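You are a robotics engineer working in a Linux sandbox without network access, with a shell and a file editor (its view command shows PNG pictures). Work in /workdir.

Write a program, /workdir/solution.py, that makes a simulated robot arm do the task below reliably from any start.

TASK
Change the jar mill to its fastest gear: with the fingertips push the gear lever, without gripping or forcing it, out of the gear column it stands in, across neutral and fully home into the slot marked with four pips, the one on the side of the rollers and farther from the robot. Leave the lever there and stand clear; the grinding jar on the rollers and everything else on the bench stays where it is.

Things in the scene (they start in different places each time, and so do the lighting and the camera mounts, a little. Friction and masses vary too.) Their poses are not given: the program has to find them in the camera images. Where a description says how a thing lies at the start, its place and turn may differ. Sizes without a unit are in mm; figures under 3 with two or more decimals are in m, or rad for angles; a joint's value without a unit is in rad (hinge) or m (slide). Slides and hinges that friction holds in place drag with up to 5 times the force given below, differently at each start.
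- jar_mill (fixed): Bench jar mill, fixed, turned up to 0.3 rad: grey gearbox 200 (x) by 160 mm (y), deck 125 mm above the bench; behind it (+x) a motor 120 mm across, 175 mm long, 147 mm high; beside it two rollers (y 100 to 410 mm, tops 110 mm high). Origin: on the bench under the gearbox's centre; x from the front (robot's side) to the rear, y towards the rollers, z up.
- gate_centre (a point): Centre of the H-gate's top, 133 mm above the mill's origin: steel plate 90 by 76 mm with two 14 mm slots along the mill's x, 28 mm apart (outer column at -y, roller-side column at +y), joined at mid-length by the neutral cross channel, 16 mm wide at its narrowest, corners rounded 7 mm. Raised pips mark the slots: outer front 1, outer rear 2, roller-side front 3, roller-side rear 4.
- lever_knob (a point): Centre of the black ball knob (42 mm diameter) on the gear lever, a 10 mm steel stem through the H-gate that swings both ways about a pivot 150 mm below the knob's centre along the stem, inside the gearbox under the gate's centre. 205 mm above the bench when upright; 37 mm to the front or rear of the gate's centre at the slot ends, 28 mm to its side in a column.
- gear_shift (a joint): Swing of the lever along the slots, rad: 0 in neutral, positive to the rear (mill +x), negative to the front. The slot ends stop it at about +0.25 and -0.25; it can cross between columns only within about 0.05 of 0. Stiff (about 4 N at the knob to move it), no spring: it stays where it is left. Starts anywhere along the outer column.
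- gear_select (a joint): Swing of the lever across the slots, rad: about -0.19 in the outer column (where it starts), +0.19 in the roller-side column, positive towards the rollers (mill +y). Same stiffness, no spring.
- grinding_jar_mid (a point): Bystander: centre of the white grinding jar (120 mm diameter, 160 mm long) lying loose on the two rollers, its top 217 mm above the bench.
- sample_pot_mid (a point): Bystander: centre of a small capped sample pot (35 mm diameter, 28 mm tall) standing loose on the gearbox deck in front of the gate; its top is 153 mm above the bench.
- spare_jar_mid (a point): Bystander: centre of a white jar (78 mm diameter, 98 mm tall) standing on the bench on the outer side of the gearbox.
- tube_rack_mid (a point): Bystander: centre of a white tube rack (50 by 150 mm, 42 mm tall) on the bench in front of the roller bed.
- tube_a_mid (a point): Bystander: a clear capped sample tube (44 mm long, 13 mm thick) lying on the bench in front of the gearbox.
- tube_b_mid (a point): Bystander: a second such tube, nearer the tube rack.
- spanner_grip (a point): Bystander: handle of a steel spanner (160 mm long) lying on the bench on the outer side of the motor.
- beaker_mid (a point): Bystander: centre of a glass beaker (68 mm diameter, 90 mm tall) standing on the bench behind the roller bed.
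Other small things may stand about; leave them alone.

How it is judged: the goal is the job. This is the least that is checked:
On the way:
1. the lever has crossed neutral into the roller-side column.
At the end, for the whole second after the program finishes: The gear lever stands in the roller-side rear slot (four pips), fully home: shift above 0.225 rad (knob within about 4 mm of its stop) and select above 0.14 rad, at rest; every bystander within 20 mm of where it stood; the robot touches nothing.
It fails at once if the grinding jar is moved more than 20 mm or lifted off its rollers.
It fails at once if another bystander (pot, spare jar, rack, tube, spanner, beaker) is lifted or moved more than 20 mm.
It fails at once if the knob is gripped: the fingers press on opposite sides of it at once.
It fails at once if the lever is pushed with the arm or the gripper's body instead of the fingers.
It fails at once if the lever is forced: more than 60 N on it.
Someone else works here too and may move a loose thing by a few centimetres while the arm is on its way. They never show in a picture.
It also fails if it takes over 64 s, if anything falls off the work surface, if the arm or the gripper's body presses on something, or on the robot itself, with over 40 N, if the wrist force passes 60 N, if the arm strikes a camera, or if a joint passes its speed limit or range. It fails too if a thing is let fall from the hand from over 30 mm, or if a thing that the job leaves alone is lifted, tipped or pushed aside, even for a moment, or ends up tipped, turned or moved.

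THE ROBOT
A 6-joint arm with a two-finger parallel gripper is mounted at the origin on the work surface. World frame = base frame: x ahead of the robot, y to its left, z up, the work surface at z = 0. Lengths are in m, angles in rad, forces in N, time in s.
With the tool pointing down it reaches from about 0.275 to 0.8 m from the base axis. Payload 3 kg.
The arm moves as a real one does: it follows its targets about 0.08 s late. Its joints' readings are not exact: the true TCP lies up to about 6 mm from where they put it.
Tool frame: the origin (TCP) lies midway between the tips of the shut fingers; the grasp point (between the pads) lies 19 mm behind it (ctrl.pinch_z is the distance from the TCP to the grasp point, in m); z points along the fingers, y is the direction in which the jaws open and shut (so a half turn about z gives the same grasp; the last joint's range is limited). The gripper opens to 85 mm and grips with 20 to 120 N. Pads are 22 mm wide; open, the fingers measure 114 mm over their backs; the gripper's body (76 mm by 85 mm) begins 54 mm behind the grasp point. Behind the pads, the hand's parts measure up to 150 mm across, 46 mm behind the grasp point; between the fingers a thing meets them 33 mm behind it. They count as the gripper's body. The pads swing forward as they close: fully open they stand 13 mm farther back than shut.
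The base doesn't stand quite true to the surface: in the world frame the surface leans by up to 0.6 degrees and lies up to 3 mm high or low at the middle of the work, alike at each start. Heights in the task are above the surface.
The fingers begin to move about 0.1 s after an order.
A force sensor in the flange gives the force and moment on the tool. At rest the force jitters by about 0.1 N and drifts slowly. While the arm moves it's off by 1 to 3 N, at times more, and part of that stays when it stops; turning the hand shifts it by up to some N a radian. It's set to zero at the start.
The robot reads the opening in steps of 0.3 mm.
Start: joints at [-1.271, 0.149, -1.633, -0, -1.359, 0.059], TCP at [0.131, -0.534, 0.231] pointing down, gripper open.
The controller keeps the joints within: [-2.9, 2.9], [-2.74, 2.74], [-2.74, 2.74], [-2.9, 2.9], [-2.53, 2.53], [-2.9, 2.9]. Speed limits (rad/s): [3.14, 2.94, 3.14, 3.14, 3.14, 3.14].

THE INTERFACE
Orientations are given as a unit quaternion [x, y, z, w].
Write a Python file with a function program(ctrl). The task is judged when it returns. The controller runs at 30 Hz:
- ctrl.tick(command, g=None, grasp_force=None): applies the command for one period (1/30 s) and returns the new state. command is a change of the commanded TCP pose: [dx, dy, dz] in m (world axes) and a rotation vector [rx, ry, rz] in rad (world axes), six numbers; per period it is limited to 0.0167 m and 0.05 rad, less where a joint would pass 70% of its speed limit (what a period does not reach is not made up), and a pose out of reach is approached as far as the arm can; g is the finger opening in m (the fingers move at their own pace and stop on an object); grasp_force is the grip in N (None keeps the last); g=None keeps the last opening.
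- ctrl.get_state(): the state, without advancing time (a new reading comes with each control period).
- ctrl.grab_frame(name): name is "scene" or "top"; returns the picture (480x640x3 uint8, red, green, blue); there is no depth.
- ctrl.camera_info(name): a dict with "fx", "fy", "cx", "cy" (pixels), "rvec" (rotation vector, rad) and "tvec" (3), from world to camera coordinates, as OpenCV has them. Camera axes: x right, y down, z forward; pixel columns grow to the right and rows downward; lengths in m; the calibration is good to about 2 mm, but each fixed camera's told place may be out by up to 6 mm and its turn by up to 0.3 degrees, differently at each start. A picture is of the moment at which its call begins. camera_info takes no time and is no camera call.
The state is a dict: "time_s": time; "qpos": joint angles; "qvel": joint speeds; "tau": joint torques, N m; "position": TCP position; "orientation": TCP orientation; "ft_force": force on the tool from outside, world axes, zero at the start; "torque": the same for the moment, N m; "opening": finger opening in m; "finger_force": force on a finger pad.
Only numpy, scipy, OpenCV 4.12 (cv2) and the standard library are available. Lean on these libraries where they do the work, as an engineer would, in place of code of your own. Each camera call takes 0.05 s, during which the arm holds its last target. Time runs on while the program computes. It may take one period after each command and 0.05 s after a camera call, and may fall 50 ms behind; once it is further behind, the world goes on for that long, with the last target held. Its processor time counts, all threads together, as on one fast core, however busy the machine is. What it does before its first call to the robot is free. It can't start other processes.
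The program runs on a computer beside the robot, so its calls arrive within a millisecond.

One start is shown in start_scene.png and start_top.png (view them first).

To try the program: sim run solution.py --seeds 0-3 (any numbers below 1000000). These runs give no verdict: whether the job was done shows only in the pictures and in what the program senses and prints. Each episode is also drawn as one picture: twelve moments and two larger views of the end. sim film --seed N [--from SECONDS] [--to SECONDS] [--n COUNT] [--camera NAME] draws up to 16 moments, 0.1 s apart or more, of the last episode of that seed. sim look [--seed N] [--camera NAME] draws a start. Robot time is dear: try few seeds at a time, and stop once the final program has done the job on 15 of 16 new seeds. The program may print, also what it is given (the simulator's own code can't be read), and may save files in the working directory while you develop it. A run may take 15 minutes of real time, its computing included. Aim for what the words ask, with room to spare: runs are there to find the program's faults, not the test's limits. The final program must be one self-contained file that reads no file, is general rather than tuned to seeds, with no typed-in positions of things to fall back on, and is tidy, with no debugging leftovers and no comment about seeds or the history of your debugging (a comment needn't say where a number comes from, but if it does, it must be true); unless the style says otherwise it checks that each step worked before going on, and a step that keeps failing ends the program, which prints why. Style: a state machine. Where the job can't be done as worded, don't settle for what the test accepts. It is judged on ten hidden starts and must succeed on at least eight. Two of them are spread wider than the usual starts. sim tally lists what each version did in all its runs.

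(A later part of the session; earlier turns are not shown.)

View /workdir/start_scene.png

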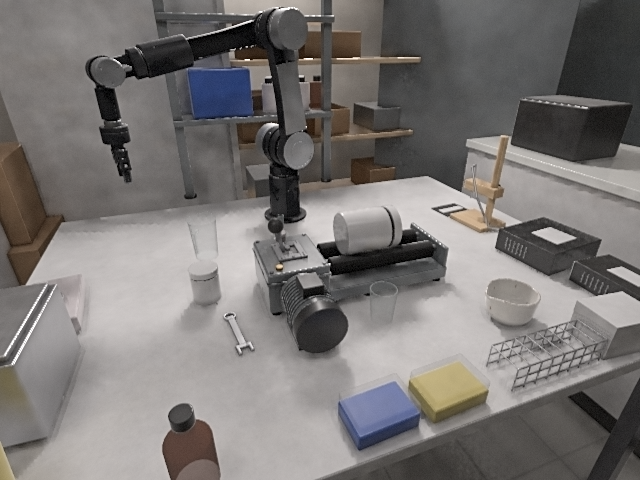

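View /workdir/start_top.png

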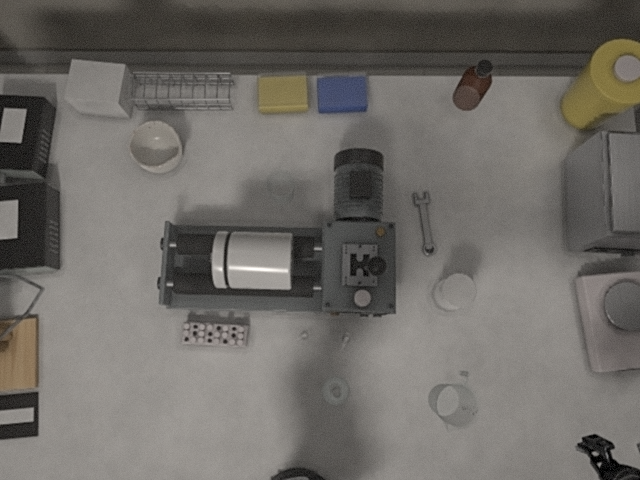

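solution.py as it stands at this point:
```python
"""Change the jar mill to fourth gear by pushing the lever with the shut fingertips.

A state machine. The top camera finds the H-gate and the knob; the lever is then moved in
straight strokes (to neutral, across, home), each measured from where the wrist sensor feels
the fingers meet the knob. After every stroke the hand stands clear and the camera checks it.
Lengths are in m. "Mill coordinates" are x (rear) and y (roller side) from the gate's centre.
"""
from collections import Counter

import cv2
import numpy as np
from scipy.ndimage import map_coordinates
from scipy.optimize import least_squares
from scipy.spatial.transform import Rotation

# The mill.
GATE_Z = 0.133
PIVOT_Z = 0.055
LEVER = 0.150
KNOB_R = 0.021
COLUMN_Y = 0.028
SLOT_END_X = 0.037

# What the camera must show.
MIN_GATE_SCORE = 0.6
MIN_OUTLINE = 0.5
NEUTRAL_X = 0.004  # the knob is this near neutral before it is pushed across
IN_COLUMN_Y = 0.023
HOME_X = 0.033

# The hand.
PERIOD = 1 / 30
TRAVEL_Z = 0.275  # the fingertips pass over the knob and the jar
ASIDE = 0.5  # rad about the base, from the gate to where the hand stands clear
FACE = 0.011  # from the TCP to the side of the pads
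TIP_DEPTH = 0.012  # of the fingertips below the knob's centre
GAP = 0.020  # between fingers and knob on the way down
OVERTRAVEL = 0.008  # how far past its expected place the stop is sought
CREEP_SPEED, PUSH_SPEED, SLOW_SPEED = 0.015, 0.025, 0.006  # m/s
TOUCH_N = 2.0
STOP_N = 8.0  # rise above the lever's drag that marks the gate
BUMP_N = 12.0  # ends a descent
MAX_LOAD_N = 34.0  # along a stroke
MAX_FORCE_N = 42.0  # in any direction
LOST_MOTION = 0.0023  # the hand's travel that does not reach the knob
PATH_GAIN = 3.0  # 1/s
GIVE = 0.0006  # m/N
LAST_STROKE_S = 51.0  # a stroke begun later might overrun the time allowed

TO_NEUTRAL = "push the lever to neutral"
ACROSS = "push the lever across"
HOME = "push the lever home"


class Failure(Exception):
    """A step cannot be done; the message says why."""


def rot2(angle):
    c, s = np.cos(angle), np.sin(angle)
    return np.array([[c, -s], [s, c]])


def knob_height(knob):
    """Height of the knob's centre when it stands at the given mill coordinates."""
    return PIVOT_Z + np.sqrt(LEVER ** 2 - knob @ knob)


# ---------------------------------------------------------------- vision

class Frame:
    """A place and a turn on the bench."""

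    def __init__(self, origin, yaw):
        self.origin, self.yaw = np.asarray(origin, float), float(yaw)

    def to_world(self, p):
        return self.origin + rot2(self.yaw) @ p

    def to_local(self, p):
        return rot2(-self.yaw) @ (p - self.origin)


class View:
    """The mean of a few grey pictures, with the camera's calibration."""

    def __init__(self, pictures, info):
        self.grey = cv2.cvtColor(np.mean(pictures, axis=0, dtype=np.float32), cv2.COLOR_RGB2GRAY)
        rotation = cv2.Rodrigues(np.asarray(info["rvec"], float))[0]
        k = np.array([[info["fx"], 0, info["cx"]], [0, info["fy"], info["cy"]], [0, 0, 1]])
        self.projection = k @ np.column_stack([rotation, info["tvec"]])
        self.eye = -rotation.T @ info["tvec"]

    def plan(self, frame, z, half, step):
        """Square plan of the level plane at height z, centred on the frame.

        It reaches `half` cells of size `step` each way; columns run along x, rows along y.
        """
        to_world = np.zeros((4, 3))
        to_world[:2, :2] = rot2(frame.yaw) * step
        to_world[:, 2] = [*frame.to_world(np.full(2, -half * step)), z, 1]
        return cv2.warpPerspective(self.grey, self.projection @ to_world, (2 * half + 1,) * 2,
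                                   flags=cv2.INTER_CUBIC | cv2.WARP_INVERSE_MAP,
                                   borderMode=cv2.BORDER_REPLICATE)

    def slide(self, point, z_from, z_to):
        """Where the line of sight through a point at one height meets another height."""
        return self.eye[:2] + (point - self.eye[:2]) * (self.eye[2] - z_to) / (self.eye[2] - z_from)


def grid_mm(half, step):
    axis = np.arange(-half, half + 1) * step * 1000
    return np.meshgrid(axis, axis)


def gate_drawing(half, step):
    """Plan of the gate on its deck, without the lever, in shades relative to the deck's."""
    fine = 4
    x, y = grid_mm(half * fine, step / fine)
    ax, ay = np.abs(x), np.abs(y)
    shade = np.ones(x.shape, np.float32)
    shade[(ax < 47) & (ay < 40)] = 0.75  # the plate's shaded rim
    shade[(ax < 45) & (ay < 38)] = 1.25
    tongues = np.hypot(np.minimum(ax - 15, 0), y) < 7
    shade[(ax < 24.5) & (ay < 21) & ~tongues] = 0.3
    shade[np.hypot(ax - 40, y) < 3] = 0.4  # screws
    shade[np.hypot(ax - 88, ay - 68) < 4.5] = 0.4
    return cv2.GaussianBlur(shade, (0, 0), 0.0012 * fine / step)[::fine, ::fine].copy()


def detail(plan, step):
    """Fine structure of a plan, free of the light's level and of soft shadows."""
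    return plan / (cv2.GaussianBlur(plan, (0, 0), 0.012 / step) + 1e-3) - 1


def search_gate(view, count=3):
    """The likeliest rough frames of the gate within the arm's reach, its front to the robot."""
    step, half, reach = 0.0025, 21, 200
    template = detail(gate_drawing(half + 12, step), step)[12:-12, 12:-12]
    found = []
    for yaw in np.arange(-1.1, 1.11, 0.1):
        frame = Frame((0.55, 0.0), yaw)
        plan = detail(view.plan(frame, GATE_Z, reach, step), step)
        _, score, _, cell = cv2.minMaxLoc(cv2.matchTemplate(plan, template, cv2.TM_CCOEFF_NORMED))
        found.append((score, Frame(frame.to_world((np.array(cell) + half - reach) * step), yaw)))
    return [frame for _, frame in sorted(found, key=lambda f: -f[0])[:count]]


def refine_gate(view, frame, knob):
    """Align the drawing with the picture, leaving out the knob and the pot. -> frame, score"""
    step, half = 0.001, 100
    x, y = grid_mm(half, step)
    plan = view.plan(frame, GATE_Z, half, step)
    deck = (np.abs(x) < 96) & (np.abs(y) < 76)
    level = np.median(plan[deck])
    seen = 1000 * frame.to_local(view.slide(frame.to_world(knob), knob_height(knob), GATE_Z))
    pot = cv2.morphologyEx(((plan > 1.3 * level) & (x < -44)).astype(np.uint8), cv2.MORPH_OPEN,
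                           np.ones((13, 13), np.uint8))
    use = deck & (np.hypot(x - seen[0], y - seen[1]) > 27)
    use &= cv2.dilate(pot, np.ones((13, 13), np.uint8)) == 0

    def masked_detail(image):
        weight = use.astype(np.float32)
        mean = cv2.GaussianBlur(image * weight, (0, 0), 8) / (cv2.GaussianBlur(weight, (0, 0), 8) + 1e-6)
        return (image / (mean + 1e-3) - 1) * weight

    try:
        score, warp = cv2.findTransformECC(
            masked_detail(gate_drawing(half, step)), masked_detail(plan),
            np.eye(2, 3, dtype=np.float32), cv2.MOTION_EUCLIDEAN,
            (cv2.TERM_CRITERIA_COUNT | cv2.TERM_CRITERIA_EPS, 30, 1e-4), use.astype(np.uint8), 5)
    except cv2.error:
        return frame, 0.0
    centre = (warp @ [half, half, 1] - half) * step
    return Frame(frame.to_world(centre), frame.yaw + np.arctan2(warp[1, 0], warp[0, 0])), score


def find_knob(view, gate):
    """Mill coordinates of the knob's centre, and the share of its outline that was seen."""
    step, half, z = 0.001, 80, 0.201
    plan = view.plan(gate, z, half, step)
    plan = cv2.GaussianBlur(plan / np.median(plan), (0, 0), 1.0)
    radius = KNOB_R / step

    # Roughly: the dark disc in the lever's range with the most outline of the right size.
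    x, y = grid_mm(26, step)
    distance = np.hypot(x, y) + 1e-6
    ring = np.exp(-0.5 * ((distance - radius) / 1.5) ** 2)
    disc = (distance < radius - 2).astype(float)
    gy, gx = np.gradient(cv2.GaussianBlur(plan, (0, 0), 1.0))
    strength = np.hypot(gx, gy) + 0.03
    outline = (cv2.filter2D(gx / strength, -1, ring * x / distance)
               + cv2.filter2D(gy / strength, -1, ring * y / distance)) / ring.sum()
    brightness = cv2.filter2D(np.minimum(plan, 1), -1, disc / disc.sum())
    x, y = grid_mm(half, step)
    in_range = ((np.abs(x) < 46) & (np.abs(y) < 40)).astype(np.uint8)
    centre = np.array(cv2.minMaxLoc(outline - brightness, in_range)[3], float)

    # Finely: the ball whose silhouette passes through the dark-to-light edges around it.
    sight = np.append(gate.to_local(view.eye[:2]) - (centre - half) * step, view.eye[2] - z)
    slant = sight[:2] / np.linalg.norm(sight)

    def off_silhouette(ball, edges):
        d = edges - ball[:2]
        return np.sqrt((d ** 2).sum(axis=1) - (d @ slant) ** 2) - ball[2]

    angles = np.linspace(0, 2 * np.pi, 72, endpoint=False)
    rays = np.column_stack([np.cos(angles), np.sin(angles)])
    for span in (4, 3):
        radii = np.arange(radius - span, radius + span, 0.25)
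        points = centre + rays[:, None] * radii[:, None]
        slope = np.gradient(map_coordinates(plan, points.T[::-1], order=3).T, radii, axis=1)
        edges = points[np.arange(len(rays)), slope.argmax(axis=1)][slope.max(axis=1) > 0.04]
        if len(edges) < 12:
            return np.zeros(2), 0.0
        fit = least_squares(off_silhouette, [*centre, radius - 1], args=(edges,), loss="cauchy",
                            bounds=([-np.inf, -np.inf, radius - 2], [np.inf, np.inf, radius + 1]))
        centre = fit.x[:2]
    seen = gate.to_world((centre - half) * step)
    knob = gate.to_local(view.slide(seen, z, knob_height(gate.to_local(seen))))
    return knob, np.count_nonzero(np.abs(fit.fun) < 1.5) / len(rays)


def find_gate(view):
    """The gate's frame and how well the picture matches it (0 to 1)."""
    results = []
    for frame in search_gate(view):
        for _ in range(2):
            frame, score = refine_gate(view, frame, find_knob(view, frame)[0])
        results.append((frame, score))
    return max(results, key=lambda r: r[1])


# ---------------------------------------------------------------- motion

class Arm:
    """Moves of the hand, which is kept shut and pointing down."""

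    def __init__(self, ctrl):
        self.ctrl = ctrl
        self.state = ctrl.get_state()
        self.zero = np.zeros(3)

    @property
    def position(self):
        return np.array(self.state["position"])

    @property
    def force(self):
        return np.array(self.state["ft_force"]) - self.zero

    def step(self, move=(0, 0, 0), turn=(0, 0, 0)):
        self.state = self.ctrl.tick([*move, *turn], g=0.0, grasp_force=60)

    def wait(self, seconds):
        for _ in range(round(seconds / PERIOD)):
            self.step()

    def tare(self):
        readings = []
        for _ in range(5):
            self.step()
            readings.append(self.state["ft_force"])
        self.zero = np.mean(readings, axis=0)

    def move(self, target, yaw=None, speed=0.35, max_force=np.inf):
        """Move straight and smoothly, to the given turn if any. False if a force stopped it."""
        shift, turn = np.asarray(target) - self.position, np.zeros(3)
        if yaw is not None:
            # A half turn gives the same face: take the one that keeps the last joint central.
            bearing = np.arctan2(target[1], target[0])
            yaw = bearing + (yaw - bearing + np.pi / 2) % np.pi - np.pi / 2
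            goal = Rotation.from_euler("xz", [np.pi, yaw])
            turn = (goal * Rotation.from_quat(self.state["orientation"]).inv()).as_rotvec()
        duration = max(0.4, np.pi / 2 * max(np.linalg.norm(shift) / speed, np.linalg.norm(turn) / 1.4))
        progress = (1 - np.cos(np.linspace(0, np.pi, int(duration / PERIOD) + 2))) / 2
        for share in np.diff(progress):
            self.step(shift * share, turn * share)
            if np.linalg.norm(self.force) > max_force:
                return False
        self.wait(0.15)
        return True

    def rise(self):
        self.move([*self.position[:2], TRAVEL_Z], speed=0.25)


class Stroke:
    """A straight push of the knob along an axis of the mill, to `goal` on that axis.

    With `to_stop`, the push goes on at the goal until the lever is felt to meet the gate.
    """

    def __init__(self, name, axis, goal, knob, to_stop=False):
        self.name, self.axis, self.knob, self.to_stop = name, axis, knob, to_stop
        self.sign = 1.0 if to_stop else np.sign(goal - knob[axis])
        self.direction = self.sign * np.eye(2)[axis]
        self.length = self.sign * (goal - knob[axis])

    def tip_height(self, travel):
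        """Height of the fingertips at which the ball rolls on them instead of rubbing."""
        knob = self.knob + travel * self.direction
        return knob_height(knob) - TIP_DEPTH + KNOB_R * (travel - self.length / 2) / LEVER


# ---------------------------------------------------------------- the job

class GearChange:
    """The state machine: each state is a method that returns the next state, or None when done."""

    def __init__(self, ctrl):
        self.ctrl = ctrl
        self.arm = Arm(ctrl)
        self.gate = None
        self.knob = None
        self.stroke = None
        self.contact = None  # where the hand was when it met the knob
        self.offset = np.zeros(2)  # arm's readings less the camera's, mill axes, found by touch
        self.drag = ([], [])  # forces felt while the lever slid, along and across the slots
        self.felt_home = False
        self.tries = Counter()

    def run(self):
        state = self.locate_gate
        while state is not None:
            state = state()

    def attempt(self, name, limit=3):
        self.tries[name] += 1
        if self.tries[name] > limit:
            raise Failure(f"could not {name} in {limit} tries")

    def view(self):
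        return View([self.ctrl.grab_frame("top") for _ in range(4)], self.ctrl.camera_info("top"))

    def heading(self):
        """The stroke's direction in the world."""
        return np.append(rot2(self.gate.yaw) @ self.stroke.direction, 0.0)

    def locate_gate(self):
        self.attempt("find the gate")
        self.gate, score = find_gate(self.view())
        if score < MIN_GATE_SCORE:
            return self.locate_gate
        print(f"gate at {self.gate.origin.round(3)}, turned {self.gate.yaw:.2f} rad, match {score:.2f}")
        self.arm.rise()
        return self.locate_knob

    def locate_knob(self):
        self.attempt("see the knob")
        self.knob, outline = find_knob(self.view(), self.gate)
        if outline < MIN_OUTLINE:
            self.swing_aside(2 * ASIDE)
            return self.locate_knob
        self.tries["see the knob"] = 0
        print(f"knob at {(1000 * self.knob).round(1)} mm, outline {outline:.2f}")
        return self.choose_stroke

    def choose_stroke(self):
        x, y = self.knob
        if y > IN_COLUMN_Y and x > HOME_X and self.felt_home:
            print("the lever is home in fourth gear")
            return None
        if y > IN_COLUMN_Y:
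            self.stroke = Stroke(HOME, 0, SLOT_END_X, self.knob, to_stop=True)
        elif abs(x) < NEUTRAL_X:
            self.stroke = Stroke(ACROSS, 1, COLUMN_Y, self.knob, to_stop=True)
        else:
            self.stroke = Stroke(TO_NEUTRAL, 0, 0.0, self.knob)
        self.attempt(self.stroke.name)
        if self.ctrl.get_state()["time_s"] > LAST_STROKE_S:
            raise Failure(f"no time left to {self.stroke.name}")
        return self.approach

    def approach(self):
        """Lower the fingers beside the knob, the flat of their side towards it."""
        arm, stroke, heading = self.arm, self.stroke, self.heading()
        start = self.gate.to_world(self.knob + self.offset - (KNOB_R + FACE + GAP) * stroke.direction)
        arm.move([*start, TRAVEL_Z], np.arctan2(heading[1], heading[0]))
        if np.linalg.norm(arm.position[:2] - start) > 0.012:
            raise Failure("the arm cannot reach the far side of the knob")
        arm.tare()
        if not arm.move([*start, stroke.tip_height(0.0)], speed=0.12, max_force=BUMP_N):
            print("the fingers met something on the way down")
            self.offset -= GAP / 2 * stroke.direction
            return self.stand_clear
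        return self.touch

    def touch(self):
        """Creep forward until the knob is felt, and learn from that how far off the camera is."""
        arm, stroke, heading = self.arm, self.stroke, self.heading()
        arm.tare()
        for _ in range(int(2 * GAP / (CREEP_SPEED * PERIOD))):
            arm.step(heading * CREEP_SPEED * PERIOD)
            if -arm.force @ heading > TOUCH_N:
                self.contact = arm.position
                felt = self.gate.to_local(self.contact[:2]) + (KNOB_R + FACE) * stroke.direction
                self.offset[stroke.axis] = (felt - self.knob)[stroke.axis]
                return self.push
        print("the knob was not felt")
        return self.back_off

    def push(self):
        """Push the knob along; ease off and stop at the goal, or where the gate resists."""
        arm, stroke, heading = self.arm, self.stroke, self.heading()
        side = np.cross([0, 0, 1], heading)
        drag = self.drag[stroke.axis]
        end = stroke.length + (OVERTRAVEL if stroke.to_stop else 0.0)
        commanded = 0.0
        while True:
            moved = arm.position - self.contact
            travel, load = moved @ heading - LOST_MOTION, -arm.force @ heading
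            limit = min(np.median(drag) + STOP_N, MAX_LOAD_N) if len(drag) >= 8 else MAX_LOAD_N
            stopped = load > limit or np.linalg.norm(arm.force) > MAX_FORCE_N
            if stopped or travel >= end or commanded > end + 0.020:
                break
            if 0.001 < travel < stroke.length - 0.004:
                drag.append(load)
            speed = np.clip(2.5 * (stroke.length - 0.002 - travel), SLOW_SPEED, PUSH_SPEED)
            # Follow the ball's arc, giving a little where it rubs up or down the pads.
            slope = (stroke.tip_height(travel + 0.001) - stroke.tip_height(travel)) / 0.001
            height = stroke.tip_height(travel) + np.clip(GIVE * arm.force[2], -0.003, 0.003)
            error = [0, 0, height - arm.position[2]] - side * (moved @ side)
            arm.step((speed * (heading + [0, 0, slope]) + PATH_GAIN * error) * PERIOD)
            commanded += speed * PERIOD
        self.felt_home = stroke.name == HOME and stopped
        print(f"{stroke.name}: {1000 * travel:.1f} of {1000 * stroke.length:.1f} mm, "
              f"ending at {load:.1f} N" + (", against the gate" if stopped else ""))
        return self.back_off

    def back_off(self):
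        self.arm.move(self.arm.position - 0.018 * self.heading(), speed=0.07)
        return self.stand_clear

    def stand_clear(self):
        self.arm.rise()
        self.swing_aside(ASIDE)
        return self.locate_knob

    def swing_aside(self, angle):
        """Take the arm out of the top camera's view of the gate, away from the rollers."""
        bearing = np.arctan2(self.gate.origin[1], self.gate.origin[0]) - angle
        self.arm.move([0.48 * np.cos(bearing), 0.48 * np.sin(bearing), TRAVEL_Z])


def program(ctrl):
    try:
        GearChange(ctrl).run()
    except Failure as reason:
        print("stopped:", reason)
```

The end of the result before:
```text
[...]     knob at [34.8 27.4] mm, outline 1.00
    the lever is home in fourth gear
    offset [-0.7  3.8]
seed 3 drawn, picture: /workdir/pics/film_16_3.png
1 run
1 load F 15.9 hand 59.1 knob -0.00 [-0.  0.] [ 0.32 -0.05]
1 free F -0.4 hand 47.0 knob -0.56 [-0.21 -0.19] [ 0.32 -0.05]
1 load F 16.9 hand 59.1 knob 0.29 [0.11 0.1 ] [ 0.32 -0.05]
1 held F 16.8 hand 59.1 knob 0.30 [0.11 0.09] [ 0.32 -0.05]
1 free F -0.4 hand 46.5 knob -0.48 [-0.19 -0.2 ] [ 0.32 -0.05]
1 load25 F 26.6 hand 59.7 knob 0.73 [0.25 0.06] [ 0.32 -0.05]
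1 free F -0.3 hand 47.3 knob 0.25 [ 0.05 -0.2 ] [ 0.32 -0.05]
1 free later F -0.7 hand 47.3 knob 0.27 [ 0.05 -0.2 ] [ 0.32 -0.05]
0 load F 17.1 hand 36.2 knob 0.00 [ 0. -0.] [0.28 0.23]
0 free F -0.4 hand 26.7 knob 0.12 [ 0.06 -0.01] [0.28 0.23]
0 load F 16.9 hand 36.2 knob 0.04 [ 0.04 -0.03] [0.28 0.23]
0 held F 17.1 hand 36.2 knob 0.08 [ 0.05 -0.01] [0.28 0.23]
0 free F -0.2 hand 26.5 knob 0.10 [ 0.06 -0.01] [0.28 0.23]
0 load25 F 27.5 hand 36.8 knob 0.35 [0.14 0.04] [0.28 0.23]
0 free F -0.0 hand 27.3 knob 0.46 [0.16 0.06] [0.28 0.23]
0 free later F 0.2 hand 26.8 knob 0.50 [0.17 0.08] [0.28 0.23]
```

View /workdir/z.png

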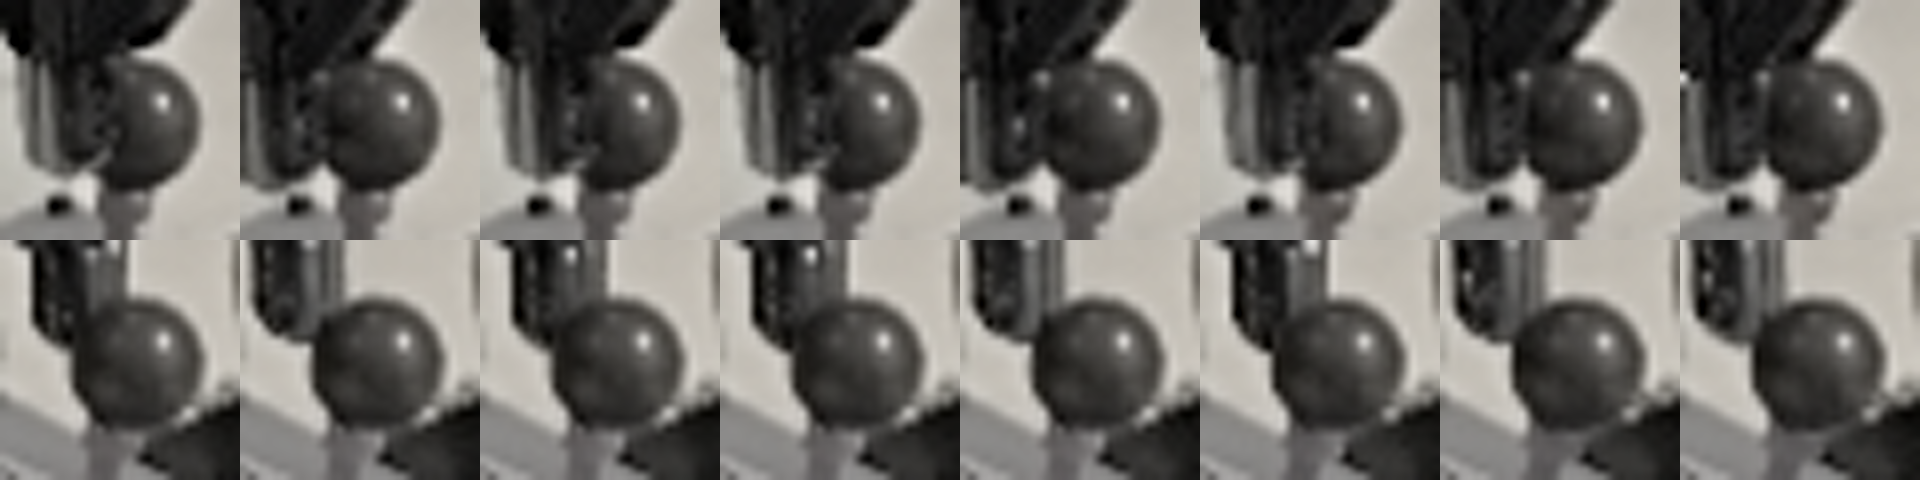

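```bash
cd /workdir; sed 's/Stroke(ACROSS, 1, COLUMN_Y, self.knob, to_stop=True)/Stroke(ACROSS, 1, 0.0245, self.knob)/; s/^IN_COLUMN_Y = .*/IN_COLUMN_Y = 0.02/' dev.py > exp.py; sim run exp.py --seeds 3;  sim run dev.py --seeds 103
```

```text
seed 3: ran (34.21 s, 0.54 s of it while the program computed)
  peaks (forces smoothed over 0.04 s; joint_speed as a share of its limit): {'wrist_N': 15.6, 'joint_speed': 0.54}
  printed:
    gate at [ 0.603 -0.162], turned 0.39 rad, match 0.91
    knob at [-29.  -28.4] mm, outline 0.94
    push the lever to neutral: 29.1 of 29.0 mm, ending at 7.0 N
    knob at [  0.4 -28.9] mm, outline 0.99
    push the lever across: 53.6 of 53.4 mm, ending at 7.0 N
    knob at [ 1.1 25.5] mm, outline 0.93
    push the lever home: 33.6 of 35.9 mm, ending at 15.3 N, against the gate
    knob at [34.5 24.3] mm, outline 1.00
    the lever is home in fourth gear
    offset [-0.6  3.8]
seed 3 drawn, picture: /workdir/pics/film_17_3.png
1 run
seed 103: ran (34.94 s, 0.54 s of it while the program computed)
  peaks (forces smoothed over 0.04 s; joint_speed as a share of its limit): {'wrist_N': 16.06, 'joint_speed': 0.53}
  printed:
    gate at [ 0.63  -0.256], turned -0.16 rad, match 0.91
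    knob at [ 25.4 -29.7] mm, outline 1.00
    push the lever to neutral: 25.5 of 25.4 mm, ending at 7.8 N
    knob at [  0.3 -30.6] mm, outline 0.99
    push the lever across: 57.7 of 58.6 mm, ending at 15.7 N, against the gate
    knob at [ 0.4 27.2] mm, outline 0.97
    push the lever home: 34.5 of 36.6 mm, ending at 16.1 N, against the gate
    knob at [34.9 26.3] mm, outline 0.97
    the lever is home in fourth gear
    offset [  2.3 -11. ]
seed 103 drawn, picture: /workdir/pics/film_18_103.png
1 run
```

```bash
cd /workdir; cat > an.py <<'E'
import pickle,glob,numpy as np
Q=[];P=[]
for f in glob.glob('data/r_*.pkl'):
    L=pickle.load(open(f,'rb'))['L'];Q+=[s['qpos'] for *_,s in L];P+=[s['position'] for *_,s in L]
    N=[n for n,*_ in L];F=np.array([s['ft_force'] for *_,s in L]);o=[]
    for i in range(1,len(L)):
        if N[i]=='touch'!=N[i-1]:
            j=N.index('push',i);h=L[i+6][1][:3];h=h/np.linalg.norm(h)
            k=i-1
            while not(L[k][1][2]<-1e-4):k-=1
            while L[k][1][2]<0:k-=1
            o.append('desc %.1f creep %.1f'%(np.linalg.norm(F[k:i]-F[k-4:k+1].mean(0),axis=1).max(),(-(F[i+5:j-5]-F[i:i+5].mean(0))@h).max()))
    print(f,o,'zmin %.3f'%min(s['position'][2] for *_,s in L))
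Q=np.array(Q);P=np.array(P);a=Q[:,1];b=a-Q[:,2];r=P[:,0]*np.cos(Q[:,0])+P[:,1]*np.sin(Q[:,0]);o=0*a
A=np.r_[np.c_[np.sin(a),np.sin(b),np.cos(b),o+1,o],np.c_[np.cos(a),np.cos(b),-np.sin(b),o,o+1]]
x=np.linalg.lstsq(A,np.r_[r,P[:,2]],rcond=None)[0];print(x,np.std(A@x-np.r_[r,P[:,2]]))
for z in(.19,.25,.275):print(z,np.sqrt((x[0]+np.hypot(x[1],x[2]))**2-(z-x[4])**2)+x[3])
E
python3 an.py
```

```text
data/r_0.624_-0.037.pkl ['desc 2.0 creep 1.2', 'desc 2.4 creep 1.1', 'desc 1.3 creep 1.0', 'desc 1.4 creep 0.8', 'desc 2.5 creep 0.9'] zmin 0.178
data/r_0.522_-0.162.pkl ['desc 1.7 creep 0.6', 'desc 2.7 creep 0.8', 'desc 2.0 creep 0.9'] zmin 0.183
data/r_0.603_-0.162.pkl ['desc 1.4 creep 1.1', 'desc 1.9 creep 0.9', 'desc 1.8 creep 0.7'] zmin 0.181
data/r_0.588_-0.114.pkl ['desc 1.5 creep 1.2', 'desc 1.7 creep 0.9', 'desc 1.2 creep 1.0'] zmin 0.183
data/r_0.628_-0.143.pkl ['desc 1.9 creep 1.0', 'desc 1.5 creep 1.0', 'desc 1.5 creep 0.9'] zmin 0.182
data/r_0.527_-0.203.pkl ['desc 1.9 creep 0.7', 'desc 1.3 creep 0.8', 'desc 1.5 creep 1.0'] zmin 0.185
data/r_0.630_-0.256.pkl ['desc 1.4 creep 1.2', 'desc 2.1 creep 0.4', 'desc 2.3 creep 0.9'] zmin 0.179
[ 3.76757306e-01  5.04220143e-01 -1.86733353e-04 -3.80469637e-04
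 -3.56917217e-02] 0.0008403041684687007
0.19 0.8511972269536242
0.25 0.8329871363638718
0.275 0.8239932202929499
```

```bash
cd /workdir; python3 - <<'E'
s=open('solution.py').read()
def rep(a,b):
    global s
    assert s.count(a)==1,a
    s=s.replace(a,b)
rep('''        arm.move([*start, TRAVEL_Z], np.arctan2(heading[1], heading[0]))
        if np.linalg.norm(arm.position[:2] - start) > 0.012:
            raise Failure("the arm cannot reach the far side of the knob")
''','''        for speed in (0.35, 0.08):
            arm.move([*start, TRAVEL_Z], np.arctan2(heading[1], heading[0]), speed)
            miss = np.linalg.norm(arm.position[:2] - start)
            if miss < 0.005:
                break
        if miss > GAP / 2:
            raise Failure(f"the arm cannot reach the place from which to {stroke.name}")
''')
rep("self.offset[stroke.axis] = (felt - self.knob)[stroke.axis]","self.offset[stroke.axis] = np.clip((felt - self.knob)[stroke.axis], -MAX_OFFSET, MAX_OFFSET)")
rep("int(2 * GAP / (CREEP_SPEED","int((GAP + 2 * MAX_OFFSET) / (CREEP_SPEED")
rep("OVERTRAVEL = 0.008","MAX_OFFSET = 0.013  # the most that a touch may correct the camera by\nOVERTRAVEL = 0.008")
rep("TOUCH_N = 2.0","TOUCH_N = 2.5")
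rep("LOST_MOTION = 0.0023","LOST_MOTION = 0.0022")
rep("            self.swing_aside(2 * ASIDE)\n","            self.swing_aside(1.5 * ASIDE)\n")
rep('''        if self.ctrl.get_state()''','''        self.felt_home = False
        if self.ctrl.get_state()''')
open('solution.py','w').write(s)
E
cat solution.py; sim run solution.py --seeds 2000-2007
```

```text
"""Change the jar mill to fourth gear by pushing the lever with the shut fingertips.

A state machine. The top camera finds the H-gate and the knob; the lever is then moved in
straight strokes (to neutral, across, home), each measured from where the wrist sensor feels
the fingers meet the knob. After every stroke the hand stands clear and the camera checks it.
Lengths are in m. "Mill coordinates" are x (rear) and y (roller side) from the gate's centre.
"""
from collections import Counter

import cv2
import numpy as np
from scipy.ndimage import map_coordinates
from scipy.optimize import least_squares
from scipy.spatial.transform import Rotation

# The mill.
GATE_Z = 0.133
PIVOT_Z = 0.055
LEVER = 0.150
KNOB_R = 0.021
COLUMN_Y = 0.028
SLOT_END_X = 0.037

# What the camera must show.
MIN_GATE_SCORE = 0.6
MIN_OUTLINE = 0.5
NEUTRAL_X = 0.004  # the knob is this near neutral before it is pushed across
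IN_COLUMN_Y = 0.023
HOME_X = 0.033

# The hand.
PERIOD = 1 / 30
TRAVEL_Z = 0.275  # the fingertips pass over the knob and the jar
ASIDE = 0.5  # rad about the base, from the gate to where the hand stands clear
FACE = 0.011  # from the TCP to the side of the pads
TIP_DEPTH = 0.012  # of the fingertips below the knob's centre
GAP = 0.020  # between fingers and knob on the way down
MAX_OFFSET = 0.013  # the most that a touch may correct the camera by
OVERTRAVEL = 0.008  # how far past its expected place the stop is sought
CREEP_SPEED, PUSH_SPEED, SLOW_SPEED = 0.015, 0.025, 0.006  # m/s
TOUCH_N = 2.5
STOP_N = 8.0  # rise above the lever's drag that marks the gate
BUMP_N = 12.0  # ends a descent
MAX_LOAD_N = 34.0  # along a stroke
MAX_FORCE_N = 42.0  # in any direction
LOST_MOTION = 0.0022  # the hand's travel that does not reach the knob
PATH_GAIN = 3.0  # 1/s
GIVE = 0.0006  # m/N
LAST_STROKE_S = 51.0  # a stroke begun later might overrun the time allowed

TO_NEUTRAL = "push the lever to neutral"
ACROSS = "push the lever across"
HOME = "push the lever home"


class Failure(Exception):
    """A step cannot be done; the message says why."""


def rot2(angle):
    c, s = np.cos(angle), np.sin(angle)
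    return np.array([[c, -s], [s, c]])


def knob_height(knob):
    """Height of the knob's centre when it stands at the given mill coordinates."""
    return PIVOT_Z + np.sqrt(LEVER ** 2 - knob @ knob)


# ---------------------------------------------------------------- vision

class Frame:
    """A place and a turn on the bench."""

    def __init__(self, origin, yaw):
        self.origin, self.yaw = np.asarray(origin, float), float(yaw)

    def to_world(self, p):
        return self.origin + rot2(self.yaw) @ p

    def to_local(self, p):
        return rot2(-self.yaw) @ (p - self.origin)


class View:
    """The mean of a few grey pictures, with the camera's calibration."""

    def __init__(self, pictures, info):
        self.grey = cv2.cvtColor(np.mean(pictures, axis=0, dtype=np.float32), cv2.COLOR_RGB2GRAY)
        rotation = cv2.Rodrigues(np.asarray(info["rvec"], float))[0]
        k = np.array([[info["fx"], 0, info["cx"]], [0, info["fy"], info["cy"]], [0, 0, 1]])
        self.projection = k @ np.column_stack([rotation, info["tvec"]])
        self.eye = -rotation.T @ info["tvec"]

    def plan(self, frame, z, half, step):
        """Square plan of the level plane at height z, centred on the frame.

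        It reaches `half` cells of size `step` each way; columns run along x, rows along y.
        """
        to_world = np.zeros((4, 3))
        to_world[:2, :2] = rot2(frame.yaw) * step
        to_world[:, 2] = [*frame.to_world(np.full(2, -half * step)), z, 1]
        return cv2.warpPerspective(self.grey, self.projection @ to_world, (2 * half + 1,) * 2,
                                   flags=cv2.INTER_CUBIC | cv2.WARP_INVERSE_MAP,
                                   borderMode=cv2.BORDER_REPLICATE)

    def slide(self, point, z_from, z_to):
        """Where the line of sight through a point at one height meets another height."""
        return self.eye[:2] + (point - self.eye[:2]) * (self.eye[2] - z_to) / (self.eye[2] - z_from)


def grid_mm(half, step):
    axis = np.arange(-half, half + 1) * step * 1000
    return np.meshgrid(axis, axis)


def gate_drawing(half, step):
    """Plan of the gate on its deck, without the lever, in shades relative to the deck's."""
    fine = 4
    x, y = grid_mm(half * fine, step / fine)
    ax, ay = np.abs(x), np.abs(y)
    shade = np.ones(x.shape, np.float32)
    shade[(ax < 47) & (ay < 40)] = 0.75  # the plate's shaded rim
    shade[(ax < 45) & (ay < 38)] = 1.25
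    tongues = np.hypot(np.minimum(ax - 15, 0), y) < 7
    shade[(ax < 24.5) & (ay < 21) & ~tongues] = 0.3
    shade[np.hypot(ax - 40, y) < 3] = 0.4  # screws
    shade[np.hypot(ax - 88, ay - 68) < 4.5] = 0.4
    return cv2.GaussianBlur(shade, (0, 0), 0.0012 * fine / step)[::fine, ::fine].copy()


def detail(plan, step):
    """Fine structure of a plan, free of the light's level and of soft shadows."""
    return plan / (cv2.GaussianBlur(plan, (0, 0), 0.012 / step) + 1e-3) - 1


def search_gate(view, count=3):
    """The likeliest rough frames of the gate within the arm's reach, its front to the robot."""
    step, half, reach = 0.0025, 21, 200
    template = detail(gate_drawing(half + 12, step), step)[12:-12, 12:-12]
    found = []
    for yaw in np.arange(-1.1, 1.11, 0.1):
        frame = Frame((0.55, 0.0), yaw)
        plan = detail(view.plan(frame, GATE_Z, reach, step), step)
        _, score, _, cell = cv2.minMaxLoc(cv2.matchTemplate(plan, template, cv2.TM_CCOEFF_NORMED))
        found.append((score, Frame(frame.to_world((np.array(cell) + half - reach) * step), yaw)))
    return [frame for _, frame in sorted(found, key=lambda f: -f[0])[:count]]


def refine_gate(view, frame, knob):
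    """Align the drawing with the picture, leaving out the knob and the pot. -> frame, score"""
    step, half = 0.001, 100
    x, y = grid_mm(half, step)
    plan = view.plan(frame, GATE_Z, half, step)
    deck = (np.abs(x) < 96) & (np.abs(y) < 76)
    level = np.median(plan[deck])
    seen = 1000 * frame.to_local(view.slide(frame.to_world(knob), knob_height(knob), GATE_Z))
    pot = cv2.morphologyEx(((plan > 1.3 * level) & (x < -44)).astype(np.uint8), cv2.MORPH_OPEN,
                           np.ones((13, 13), np.uint8))
    use = deck & (np.hypot(x - seen[0], y - seen[1]) > 27)
    use &= cv2.dilate(pot, np.ones((13, 13), np.uint8)) == 0

    def masked_detail(image):
        weight = use.astype(np.float32)
        mean = cv2.GaussianBlur(image * weight, (0, 0), 8) / (cv2.GaussianBlur(weight, (0, 0), 8) + 1e-6)
        return (image / (mean + 1e-3) - 1) * weight

    try:
        score, warp = cv2.findTransformECC(
            masked_detail(gate_drawing(half, step)), masked_detail(plan),
            np.eye(2, 3, dtype=np.float32), cv2.MOTION_EUCLIDEAN,
            (cv2.TERM_CRITERIA_COUNT | cv2.TERM_CRITERIA_EPS, 30, 1e-4), use.astype(np.uint8), 5)
    except cv2.error:
        return frame, 0.0
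    centre = (warp @ [half, half, 1] - half) * step
    return Frame(frame.to_world(centre), frame.yaw + np.arctan2(warp[1, 0], warp[0, 0])), score


def find_knob(view, gate):
    """Mill coordinates of the knob's centre, and the share of its outline that was seen."""
    step, half, z = 0.001, 80, 0.201
    plan = view.plan(gate, z, half, step)
    plan = cv2.GaussianBlur(plan / np.median(plan), (0, 0), 1.0)
    radius = KNOB_R / step

    # Roughly: the dark disc in the lever's range with the most outline of the right size.
    x, y = grid_mm(26, step)
    distance = np.hypot(x, y) + 1e-6
    ring = np.exp(-0.5 * ((distance - radius) / 1.5) ** 2)
    disc = (distance < radius - 2).astype(float)
    gy, gx = np.gradient(cv2.GaussianBlur(plan, (0, 0), 1.0))
    strength = np.hypot(gx, gy) + 0.03
    outline = (cv2.filter2D(gx / strength, -1, ring * x / distance)
               + cv2.filter2D(gy / strength, -1, ring * y / distance)) / ring.sum()
    brightness = cv2.filter2D(np.minimum(plan, 1), -1, disc / disc.sum())
    x, y = grid_mm(half, step)
    in_range = ((np.abs(x) < 46) & (np.abs(y) < 40)).astype(np.uint8)
    centre = np.array(cv2.minMaxLoc(outline - brightness, in_range)[3], float)

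    # Finely: the ball whose silhouette passes through the dark-to-light edges around it.
    sight = np.append(gate.to_local(view.eye[:2]) - (centre - half) * step, view.eye[2] - z)
    slant = sight[:2] / np.linalg.norm(sight)

    def off_silhouette(ball, edges):
        d = edges - ball[:2]
        return np.sqrt((d ** 2).sum(axis=1) - (d @ slant) ** 2) - ball[2]

    angles = np.linspace(0, 2 * np.pi, 72, endpoint=False)
    rays = np.column_stack([np.cos(angles), np.sin(angles)])
    for span in (4, 3):
        radii = np.arange(radius - span, radius + span, 0.25)
        points = centre + rays[:, None] * radii[:, None]
        slope = np.gradient(map_coordinates(plan, points.T[::-1], order=3).T, radii, axis=1)
        edges = points[np.arange(len(rays)), slope.argmax(axis=1)][slope.max(axis=1) > 0.04]
        if len(edges) < 12:
            return np.zeros(2), 0.0
        fit = least_squares(off_silhouette, [*centre, radius - 1], args=(edges,), loss="cauchy",
                            bounds=([-np.inf, -np.inf, radius - 2], [np.inf, np.inf, radius + 1]))
        centre = fit.x[:2]
    seen = gate.to_world((centre - half) * step)
    knob = gate.to_local(view.slide(seen, z, knob_height(gate.to_local(seen))))
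    return knob, np.count_nonzero(np.abs(fit.fun) < 1.5) / len(rays)


def find_gate(view):
    """The gate's frame and how well the picture matches it (0 to 1)."""
    results = []
    for frame in search_gate(view):
        for _ in range(2):
            frame, score = refine_gate(view, frame, find_knob(view, frame)[0])
        results.append((frame, score))
    return max(results, key=lambda r: r[1])


# ---------------------------------------------------------------- motion

class Arm:
    """Moves of the hand, which is kept shut and pointing down."""

    def __init__(self, ctrl):
        self.ctrl = ctrl
        self.state = ctrl.get_state()
        self.zero = np.zeros(3)

    @property
    def position(self):
        return np.array(self.state["position"])

    @property
    def force(self):
        return np.array(self.state["ft_force"]) - self.zero

    def step(self, move=(0, 0, 0), turn=(0, 0, 0)):
        self.state = self.ctrl.tick([*move, *turn], g=0.0, grasp_force=60)

    def wait(self, seconds):
        for _ in range(round(seconds / PERIOD)):
            self.step()

    def tare(self):
        readings = []
        for _ in range(5):
            self.step()
            readings.append(self.state["ft_force"])
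        self.zero = np.mean(readings, axis=0)

    def move(self, target, yaw=None, speed=0.35, max_force=np.inf):
        """Move straight and smoothly, to the given turn if any. False if a force stopped it."""
        shift, turn = np.asarray(target) - self.position, np.zeros(3)
        if yaw is not None:
            # A half turn gives the same face: take the one that keeps the last joint central.
            bearing = np.arctan2(target[1], target[0])
            yaw = bearing + (yaw - bearing + np.pi / 2) % np.pi - np.pi / 2
            goal = Rotation.from_euler("xz", [np.pi, yaw])
            turn = (goal * Rotation.from_quat(self.state["orientation"]).inv()).as_rotvec()
        duration = max(0.4, np.pi / 2 * max(np.linalg.norm(shift) / speed, np.linalg.norm(turn) / 1.4))
        progress = (1 - np.cos(np.linspace(0, np.pi, int(duration / PERIOD) + 2))) / 2
        for share in np.diff(progress):
            self.step(shift * share, turn * share)
            if np.linalg.norm(self.force) > max_force:
                return False
        self.wait(0.15)
        return True

    def rise(self):
        self.move([*self.position[:2], TRAVEL_Z], speed=0.25)


class Stroke:
    """A straight push of the knob along an axis of the mill, to `goal` on that axis.

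    With `to_stop`, the push goes on at the goal until the lever is felt to meet the gate.
    """

    def __init__(self, name, axis, goal, knob, to_stop=False):
        self.name, self.axis, self.knob, self.to_stop = name, axis, knob, to_stop
        self.sign = 1.0 if to_stop else np.sign(goal - knob[axis])
        self.direction = self.sign * np.eye(2)[axis]
        self.length = self.sign * (goal - knob[axis])

    def tip_height(self, travel):
        """Height of the fingertips at which the ball rolls on them instead of rubbing."""
        knob = self.knob + travel * self.direction
        return knob_height(knob) - TIP_DEPTH + KNOB_R * (travel - self.length / 2) / LEVER


# ---------------------------------------------------------------- the job

class GearChange:
    """The state machine: each state is a method that returns the next state, or None when done."""

    def __init__(self, ctrl):
        self.ctrl = ctrl
        self.arm = Arm(ctrl)
        self.gate = None
        self.knob = None
        self.stroke = None
        self.contact = None  # where the hand was when it met the knob
        self.offset = np.zeros(2)  # arm's readings less the camera's, mill axes, found by touch
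        self.drag = ([], [])  # forces felt while the lever slid, along and across the slots
        self.felt_home = False
        self.tries = Counter()

    def run(self):
        state = self.locate_gate
        while state is not None:
            state = state()

    def attempt(self, name, limit=3):
        self.tries[name] += 1
        if self.tries[name] > limit:
            raise Failure(f"could not {name} in {limit} tries")

    def view(self):
        return View([self.ctrl.grab_frame("top") for _ in range(4)], self.ctrl.camera_info("top"))

    def heading(self):
        """The stroke's direction in the world."""
        return np.append(rot2(self.gate.yaw) @ self.stroke.direction, 0.0)

    def locate_gate(self):
        self.attempt("find the gate")
        self.gate, score = find_gate(self.view())
        if score < MIN_GATE_SCORE:
            return self.locate_gate
        print(f"gate at {self.gate.origin.round(3)}, turned {self.gate.yaw:.2f} rad, match {score:.2f}")
        self.arm.rise()
        return self.locate_knob

    def locate_knob(self):
        self.attempt("see the knob")
        self.knob, outline = find_knob(self.view(), self.gate)
        if outline < MIN_OUTLINE:
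            self.swing_aside(1.5 * ASIDE)
            return self.locate_knob
        self.tries["see the knob"] = 0
        print(f"knob at {(1000 * self.knob).round(1)} mm, outline {outline:.2f}")
        return self.choose_stroke

    def choose_stroke(self):
        x, y = self.knob
        if y > IN_COLUMN_Y and x > HOME_X and self.felt_home:
            print("the lever is home in fourth gear")
            return None
        if y > IN_COLUMN_Y:
            self.stroke = Stroke(HOME, 0, SLOT_END_X, self.knob, to_stop=True)
        elif abs(x) < NEUTRAL_X:
            self.stroke = Stroke(ACROSS, 1, COLUMN_Y, self.knob, to_stop=True)
        else:
            self.stroke = Stroke(TO_NEUTRAL, 0, 0.0, self.knob)
        self.attempt(self.stroke.name)
        self.felt_home = False
        if self.ctrl.get_state()["time_s"] > LAST_STROKE_S:
            raise Failure(f"no time left to {self.stroke.name}")
        return self.approach

    def approach(self):
        """Lower the fingers beside the knob, the flat of their side towards it."""
        arm, stroke, heading = self.arm, self.stroke, self.heading()
        start = self.gate.to_world(self.knob + self.offset - (KNOB_R + FACE + GAP) * stroke.direction)
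        for speed in (0.35, 0.08):
            arm.move([*start, TRAVEL_Z], np.arctan2(heading[1], heading[0]), speed)
            miss = np.linalg.norm(arm.position[:2] - start)
            if miss < 0.005:
                break
        if miss > GAP / 2:
            raise Failure(f"the arm cannot reach the place from which to {stroke.name}")
        arm.tare()
        if not arm.move([*start, stroke.tip_height(0.0)], speed=0.12, max_force=BUMP_N):
            print("the fingers met something on the way down")
            self.offset -= GAP / 2 * stroke.direction
            return self.stand_clear
        return self.touch

    def touch(self):
        """Creep forward until the knob is felt, and learn from that how far off the camera is."""
        arm, stroke, heading = self.arm, self.stroke, self.heading()
        arm.tare()
        for _ in range(int((GAP + 2 * MAX_OFFSET) / (CREEP_SPEED * PERIOD))):
            arm.step(heading * CREEP_SPEED * PERIOD)
            if -arm.force @ heading > TOUCH_N:
                self.contact = arm.position
                felt = self.gate.to_local(self.contact[:2]) + (KNOB_R + FACE) * stroke.direction
                self.offset[stroke.axis] = np.clip((felt - self.knob)[stroke.axis], -MAX_OFFSET, MAX_OFFSET)
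                return self.push
        print("the knob was not felt")
        return self.back_off

    def push(self):
        """Push the knob along; ease off and stop at the goal, or where the gate resists."""
        arm, stroke, heading = self.arm, self.stroke, self.heading()
        side = np.cross([0, 0, 1], heading)
        drag = self.drag[stroke.axis]
        end = stroke.length + (OVERTRAVEL if stroke.to_stop else 0.0)
        commanded = 0.0
        while True:
            moved = arm.position - self.contact
            travel, load = moved @ heading - LOST_MOTION, -arm.force @ heading
            limit = min(np.median(drag) + STOP_N, MAX_LOAD_N) if len(drag) >= 8 else MAX_LOAD_N
            stopped = load > limit or np.linalg.norm(arm.force) > MAX_FORCE_N
            if stopped or travel >= end or commanded > end + 0.020:
                break
            if 0.001 < travel < stroke.length - 0.004:
                drag.append(load)
            speed = np.clip(2.5 * (stroke.length - 0.002 - travel), SLOW_SPEED, PUSH_SPEED)
            # Follow the ball's arc, giving a little where it rubs up or down the pads.
            slope = (stroke.tip_height(travel + 0.001) - stroke.tip_height(travel)) / 0.001
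            height = stroke.tip_height(travel) + np.clip(GIVE * arm.force[2], -0.003, 0.003)
            error = [0, 0, height - arm.position[2]] - side * (moved @ side)
            arm.step((speed * (heading + [0, 0, slope]) + PATH_GAIN * error) * PERIOD)
            commanded += speed * PERIOD
        self.felt_home = stroke.name == HOME and stopped
        print(f"{stroke.name}: {1000 * travel:.1f} of {1000 * stroke.length:.1f} mm, "
              f"ending at {load:.1f} N" + (", against the gate" if stopped else ""))
        return self.back_off

    def back_off(self):
        self.arm.move(self.arm.position - 0.018 * self.heading(), speed=0.07)
        return self.stand_clear

    def stand_clear(self):
        self.arm.rise()
        self.swing_aside(ASIDE)
        return self.locate_knob

    def swing_aside(self, angle):
        """Take the arm out of the top camera's view of the gate, away from the rollers."""
        bearing = np.arctan2(self.gate.origin[1], self.gate.origin[0]) - angle
        self.arm.move([0.48 * np.cos(bearing), 0.48 * np.sin(bearing), TRAVEL_Z])


def program(ctrl):
    try:
        GearChange(ctrl).run()
    except Failure as reason:
        print("stopped:", reason)
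seed 2000: ran (35.26 s, 0.46 s of it while the program computed)
  peaks (forces smoothed over 0.04 s; joint_speed as a share of its limit): {'wrist_N': 16.29, 'joint_speed': 0.53}
  printed:
    gate at [ 0.59  -0.123], turned 0.22 rad, match 0.92
    knob at [ 10.2 -29.3] mm, outline 0.94
    push the lever to neutral: 10.4 of 10.2 mm, ending at 6.7 N
    knob at [ -0.8 -29.9] mm, outline 1.00
    push the lever across: 57.4 of 57.9 mm, ending at 16.5 N, against the gate
    knob at [-0.7 27.8] mm, outline 0.93
    push the lever home: 35.3 of 37.7 mm, ending at 15.1 N, against the gate
    knob at [34.8 26.9] mm, outline 0.97
    the lever is home in fourth gear
seed 2001: ran (32.63 s, 0.47 s of it while the program computed)
  peaks (forces smoothed over 0.04 s; joint_speed as a share of its limit): {'wrist_N': 15.98, 'joint_speed': 0.54}
  printed:
    gate at [ 0.585 -0.167], turned 0.52 rad, match 0.89
    knob at [ -5.7 -29.1] mm, outline 1.00
    push the lever to neutral: 5.8 of 5.7 mm, ending at 7.5 N
    knob at [  0.6 -29.1] mm, outline 1.00
    push the lever across: 56.7 of 57.1 mm, ending at 15.9 N, against the gate
    knob at [ 0.9 28. ] mm, outline 0.85
    push the lever home: 32.7 of 36.1 mm, ending at 14.7 N, against the gate
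    knob at [34.  26.8] mm, outline 1.00
    the lever is home in fourth gear
seed 2002: ran (33.32 s, 0.48 s of it while the program computed)
  peaks (forces smoothed over 0.04 s; joint_speed as a share of its limit): {'wrist_N': 16.25, 'joint_speed': 0.6}
  printed:
    gate at [0.52  0.017], turned -0.28 rad, match 0.88
    knob at [ 13.  -29.5] mm, outline 0.89
    push the lever to neutral: 13.2 of 13.0 mm, ending at 7.1 N
    knob at [ -0.4 -29.8] mm, outline 0.82
    push the lever across: 57.1 of 57.8 mm, ending at 15.8 N, against the gate
    knob at [-0.2 27.6] mm, outline 0.82
    push the lever home: 34.8 of 37.2 mm, ending at 15.8 N, against the gate
    knob at [34.3 26.8] mm, outline 1.00
    the lever is home in fourth gear
seed 2003: ran (34.47 s, 0.47 s of it while the program computed)
  peaks (forces smoothed over 0.04 s; joint_speed as a share of its limit): {'wrist_N': 17.0, 'joint_speed': 0.53}
  printed:
    gate at [ 0.484 -0.102], turned 0.24 rad, match 0.90
    knob at [ 32.9 -28.9] mm, outline 0.99
    push the lever to neutral: 32.9 of 32.9 mm, ending at 7.3 N
    knob at [  0.3 -30.2] mm, outline 0.89
    push the lever across: 57.5 of 58.2 mm, ending at 16.0 N, against the gate
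    knob at [ 0.5 27.4] mm, outline 0.97
    push the lever home: 33.8 of 36.5 mm, ending at 16.8 N, against the gate
    knob at [33.9 26.8] mm, outline 0.99
    the lever is home in fourth gear
seed 2004: ran (24.2 s, 0.43 s of it while the program computed)
  peaks (forces smoothed over 0.04 s; joint_speed as a share of its limit): {'wrist_N': 15.47, 'joint_speed': 0.3}
  printed:
    gate at [ 0.547 -0.196], turned 0.35 rad, match 0.90
    knob at [  3. -30.] mm, outline 0.96
    push the lever across: 57.9 of 58.0 mm, ending at 15.6 N, against the gate
    knob at [ 3.4 27.8] mm, outline 0.89
    push the lever home: 31.0 of 33.6 mm, ending at 15.4 N, against the gate
    knob at [33.9 26.5] mm, outline 0.93
    the lever is home in fourth gear
seed 2005: ran (34.78 s, 0.45 s of it while the program computed)
  peaks (forces smoothed over 0.04 s; joint_speed as a share of its limit): {'wrist_N': 15.72, 'joint_speed': 0.53}
  printed:
    gate at [ 0.659 -0.241], turned -0.03 rad, match 0.84
    knob at [-33.9 -27.4] mm, outline 0.96
    push the lever to neutral: 34.0 of 33.9 mm, ending at 6.9 N
    knob at [  0.5 -28.4] mm, outline 0.97
    push the lever across: 56.2 of 56.4 mm, ending at 15.7 N, against the gate
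    knob at [ 0.9 27.7] mm, outline 0.99
    push the lever home: 34.1 of 36.1 mm, ending at 16.1 N, against the gate
    knob at [34.6 26.8] mm, outline 0.97
    the lever is home in fourth gear
seed 2006: ran (32.72 s, 0.49 s of it while the program computed)
  peaks (forces smoothed over 0.04 s; joint_speed as a share of its limit): {'wrist_N': 15.93, 'joint_speed': 0.53}
  printed:
    gate at [ 0.586 -0.212], turned -0.16 rad, match 0.91
    knob at [-14.8 -28. ] mm, outline 0.88
    push the lever to neutral: 14.9 of 14.8 mm, ending at 7.3 N
    knob at [  0.7 -28.1] mm, outline 0.97
    push the lever across: 55.1 of 56.1 mm, ending at 15.9 N, against the gate
    knob at [ 0.6 27.2] mm, outline 0.97
    push the lever home: 33.9 of 36.4 mm, ending at 15.3 N, against the gate
    knob at [34.  26.4] mm, outline 0.97
    the lever is home in fourth gear
seed 2007: ran (31.96 s, 0.49 s of it while the program computed)
  peaks (forces smoothed over 0.04 s; joint_speed as a share of its limit): {'wrist_N': 15.91, 'joint_speed': 0.53}
  printed:
    gate at [ 0.502 -0.248], turned -0.25 rad, match 0.83
    knob at [-14.4 -28.3] mm, outline 1.00
    push the lever to neutral: 14.4 of 14.4 mm, ending at 7.4 N
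    knob at [ -0.3 -28.4] mm, outline 1.00
    push the lever across: 56.2 of 56.4 mm, ending at 15.8 N, against the gate
    knob at [-0.  27.7] mm, outline 0.96
    push the lever home: 34.8 of 37.0 mm, ending at 15.6 N, against the gate
    knob at [34.4 26.9] mm, outline 0.99
    the lever is home in fourth gear
seed 2000 drawn, picture: /workdir/pics/film_26_2000.png
seed 2001 drawn, picture: /workdir/pics/film_26_2001.png
seed 2002 drawn, picture: /workdir/pics/film_26_2002.png
seed 2003 drawn, picture: /workdir/pics/film_26_2003.png
seed 2004 drawn, picture: /workdir/pics/film_26_2004.png
seed 2005 drawn, picture: /workdir/pics/film_26_2005.png
seed 2006 drawn, picture: /workdir/pics/film_26_2006.png
seed 2007 drawn, picture: /workdir/pics/film_26_2007.png
8 run
```

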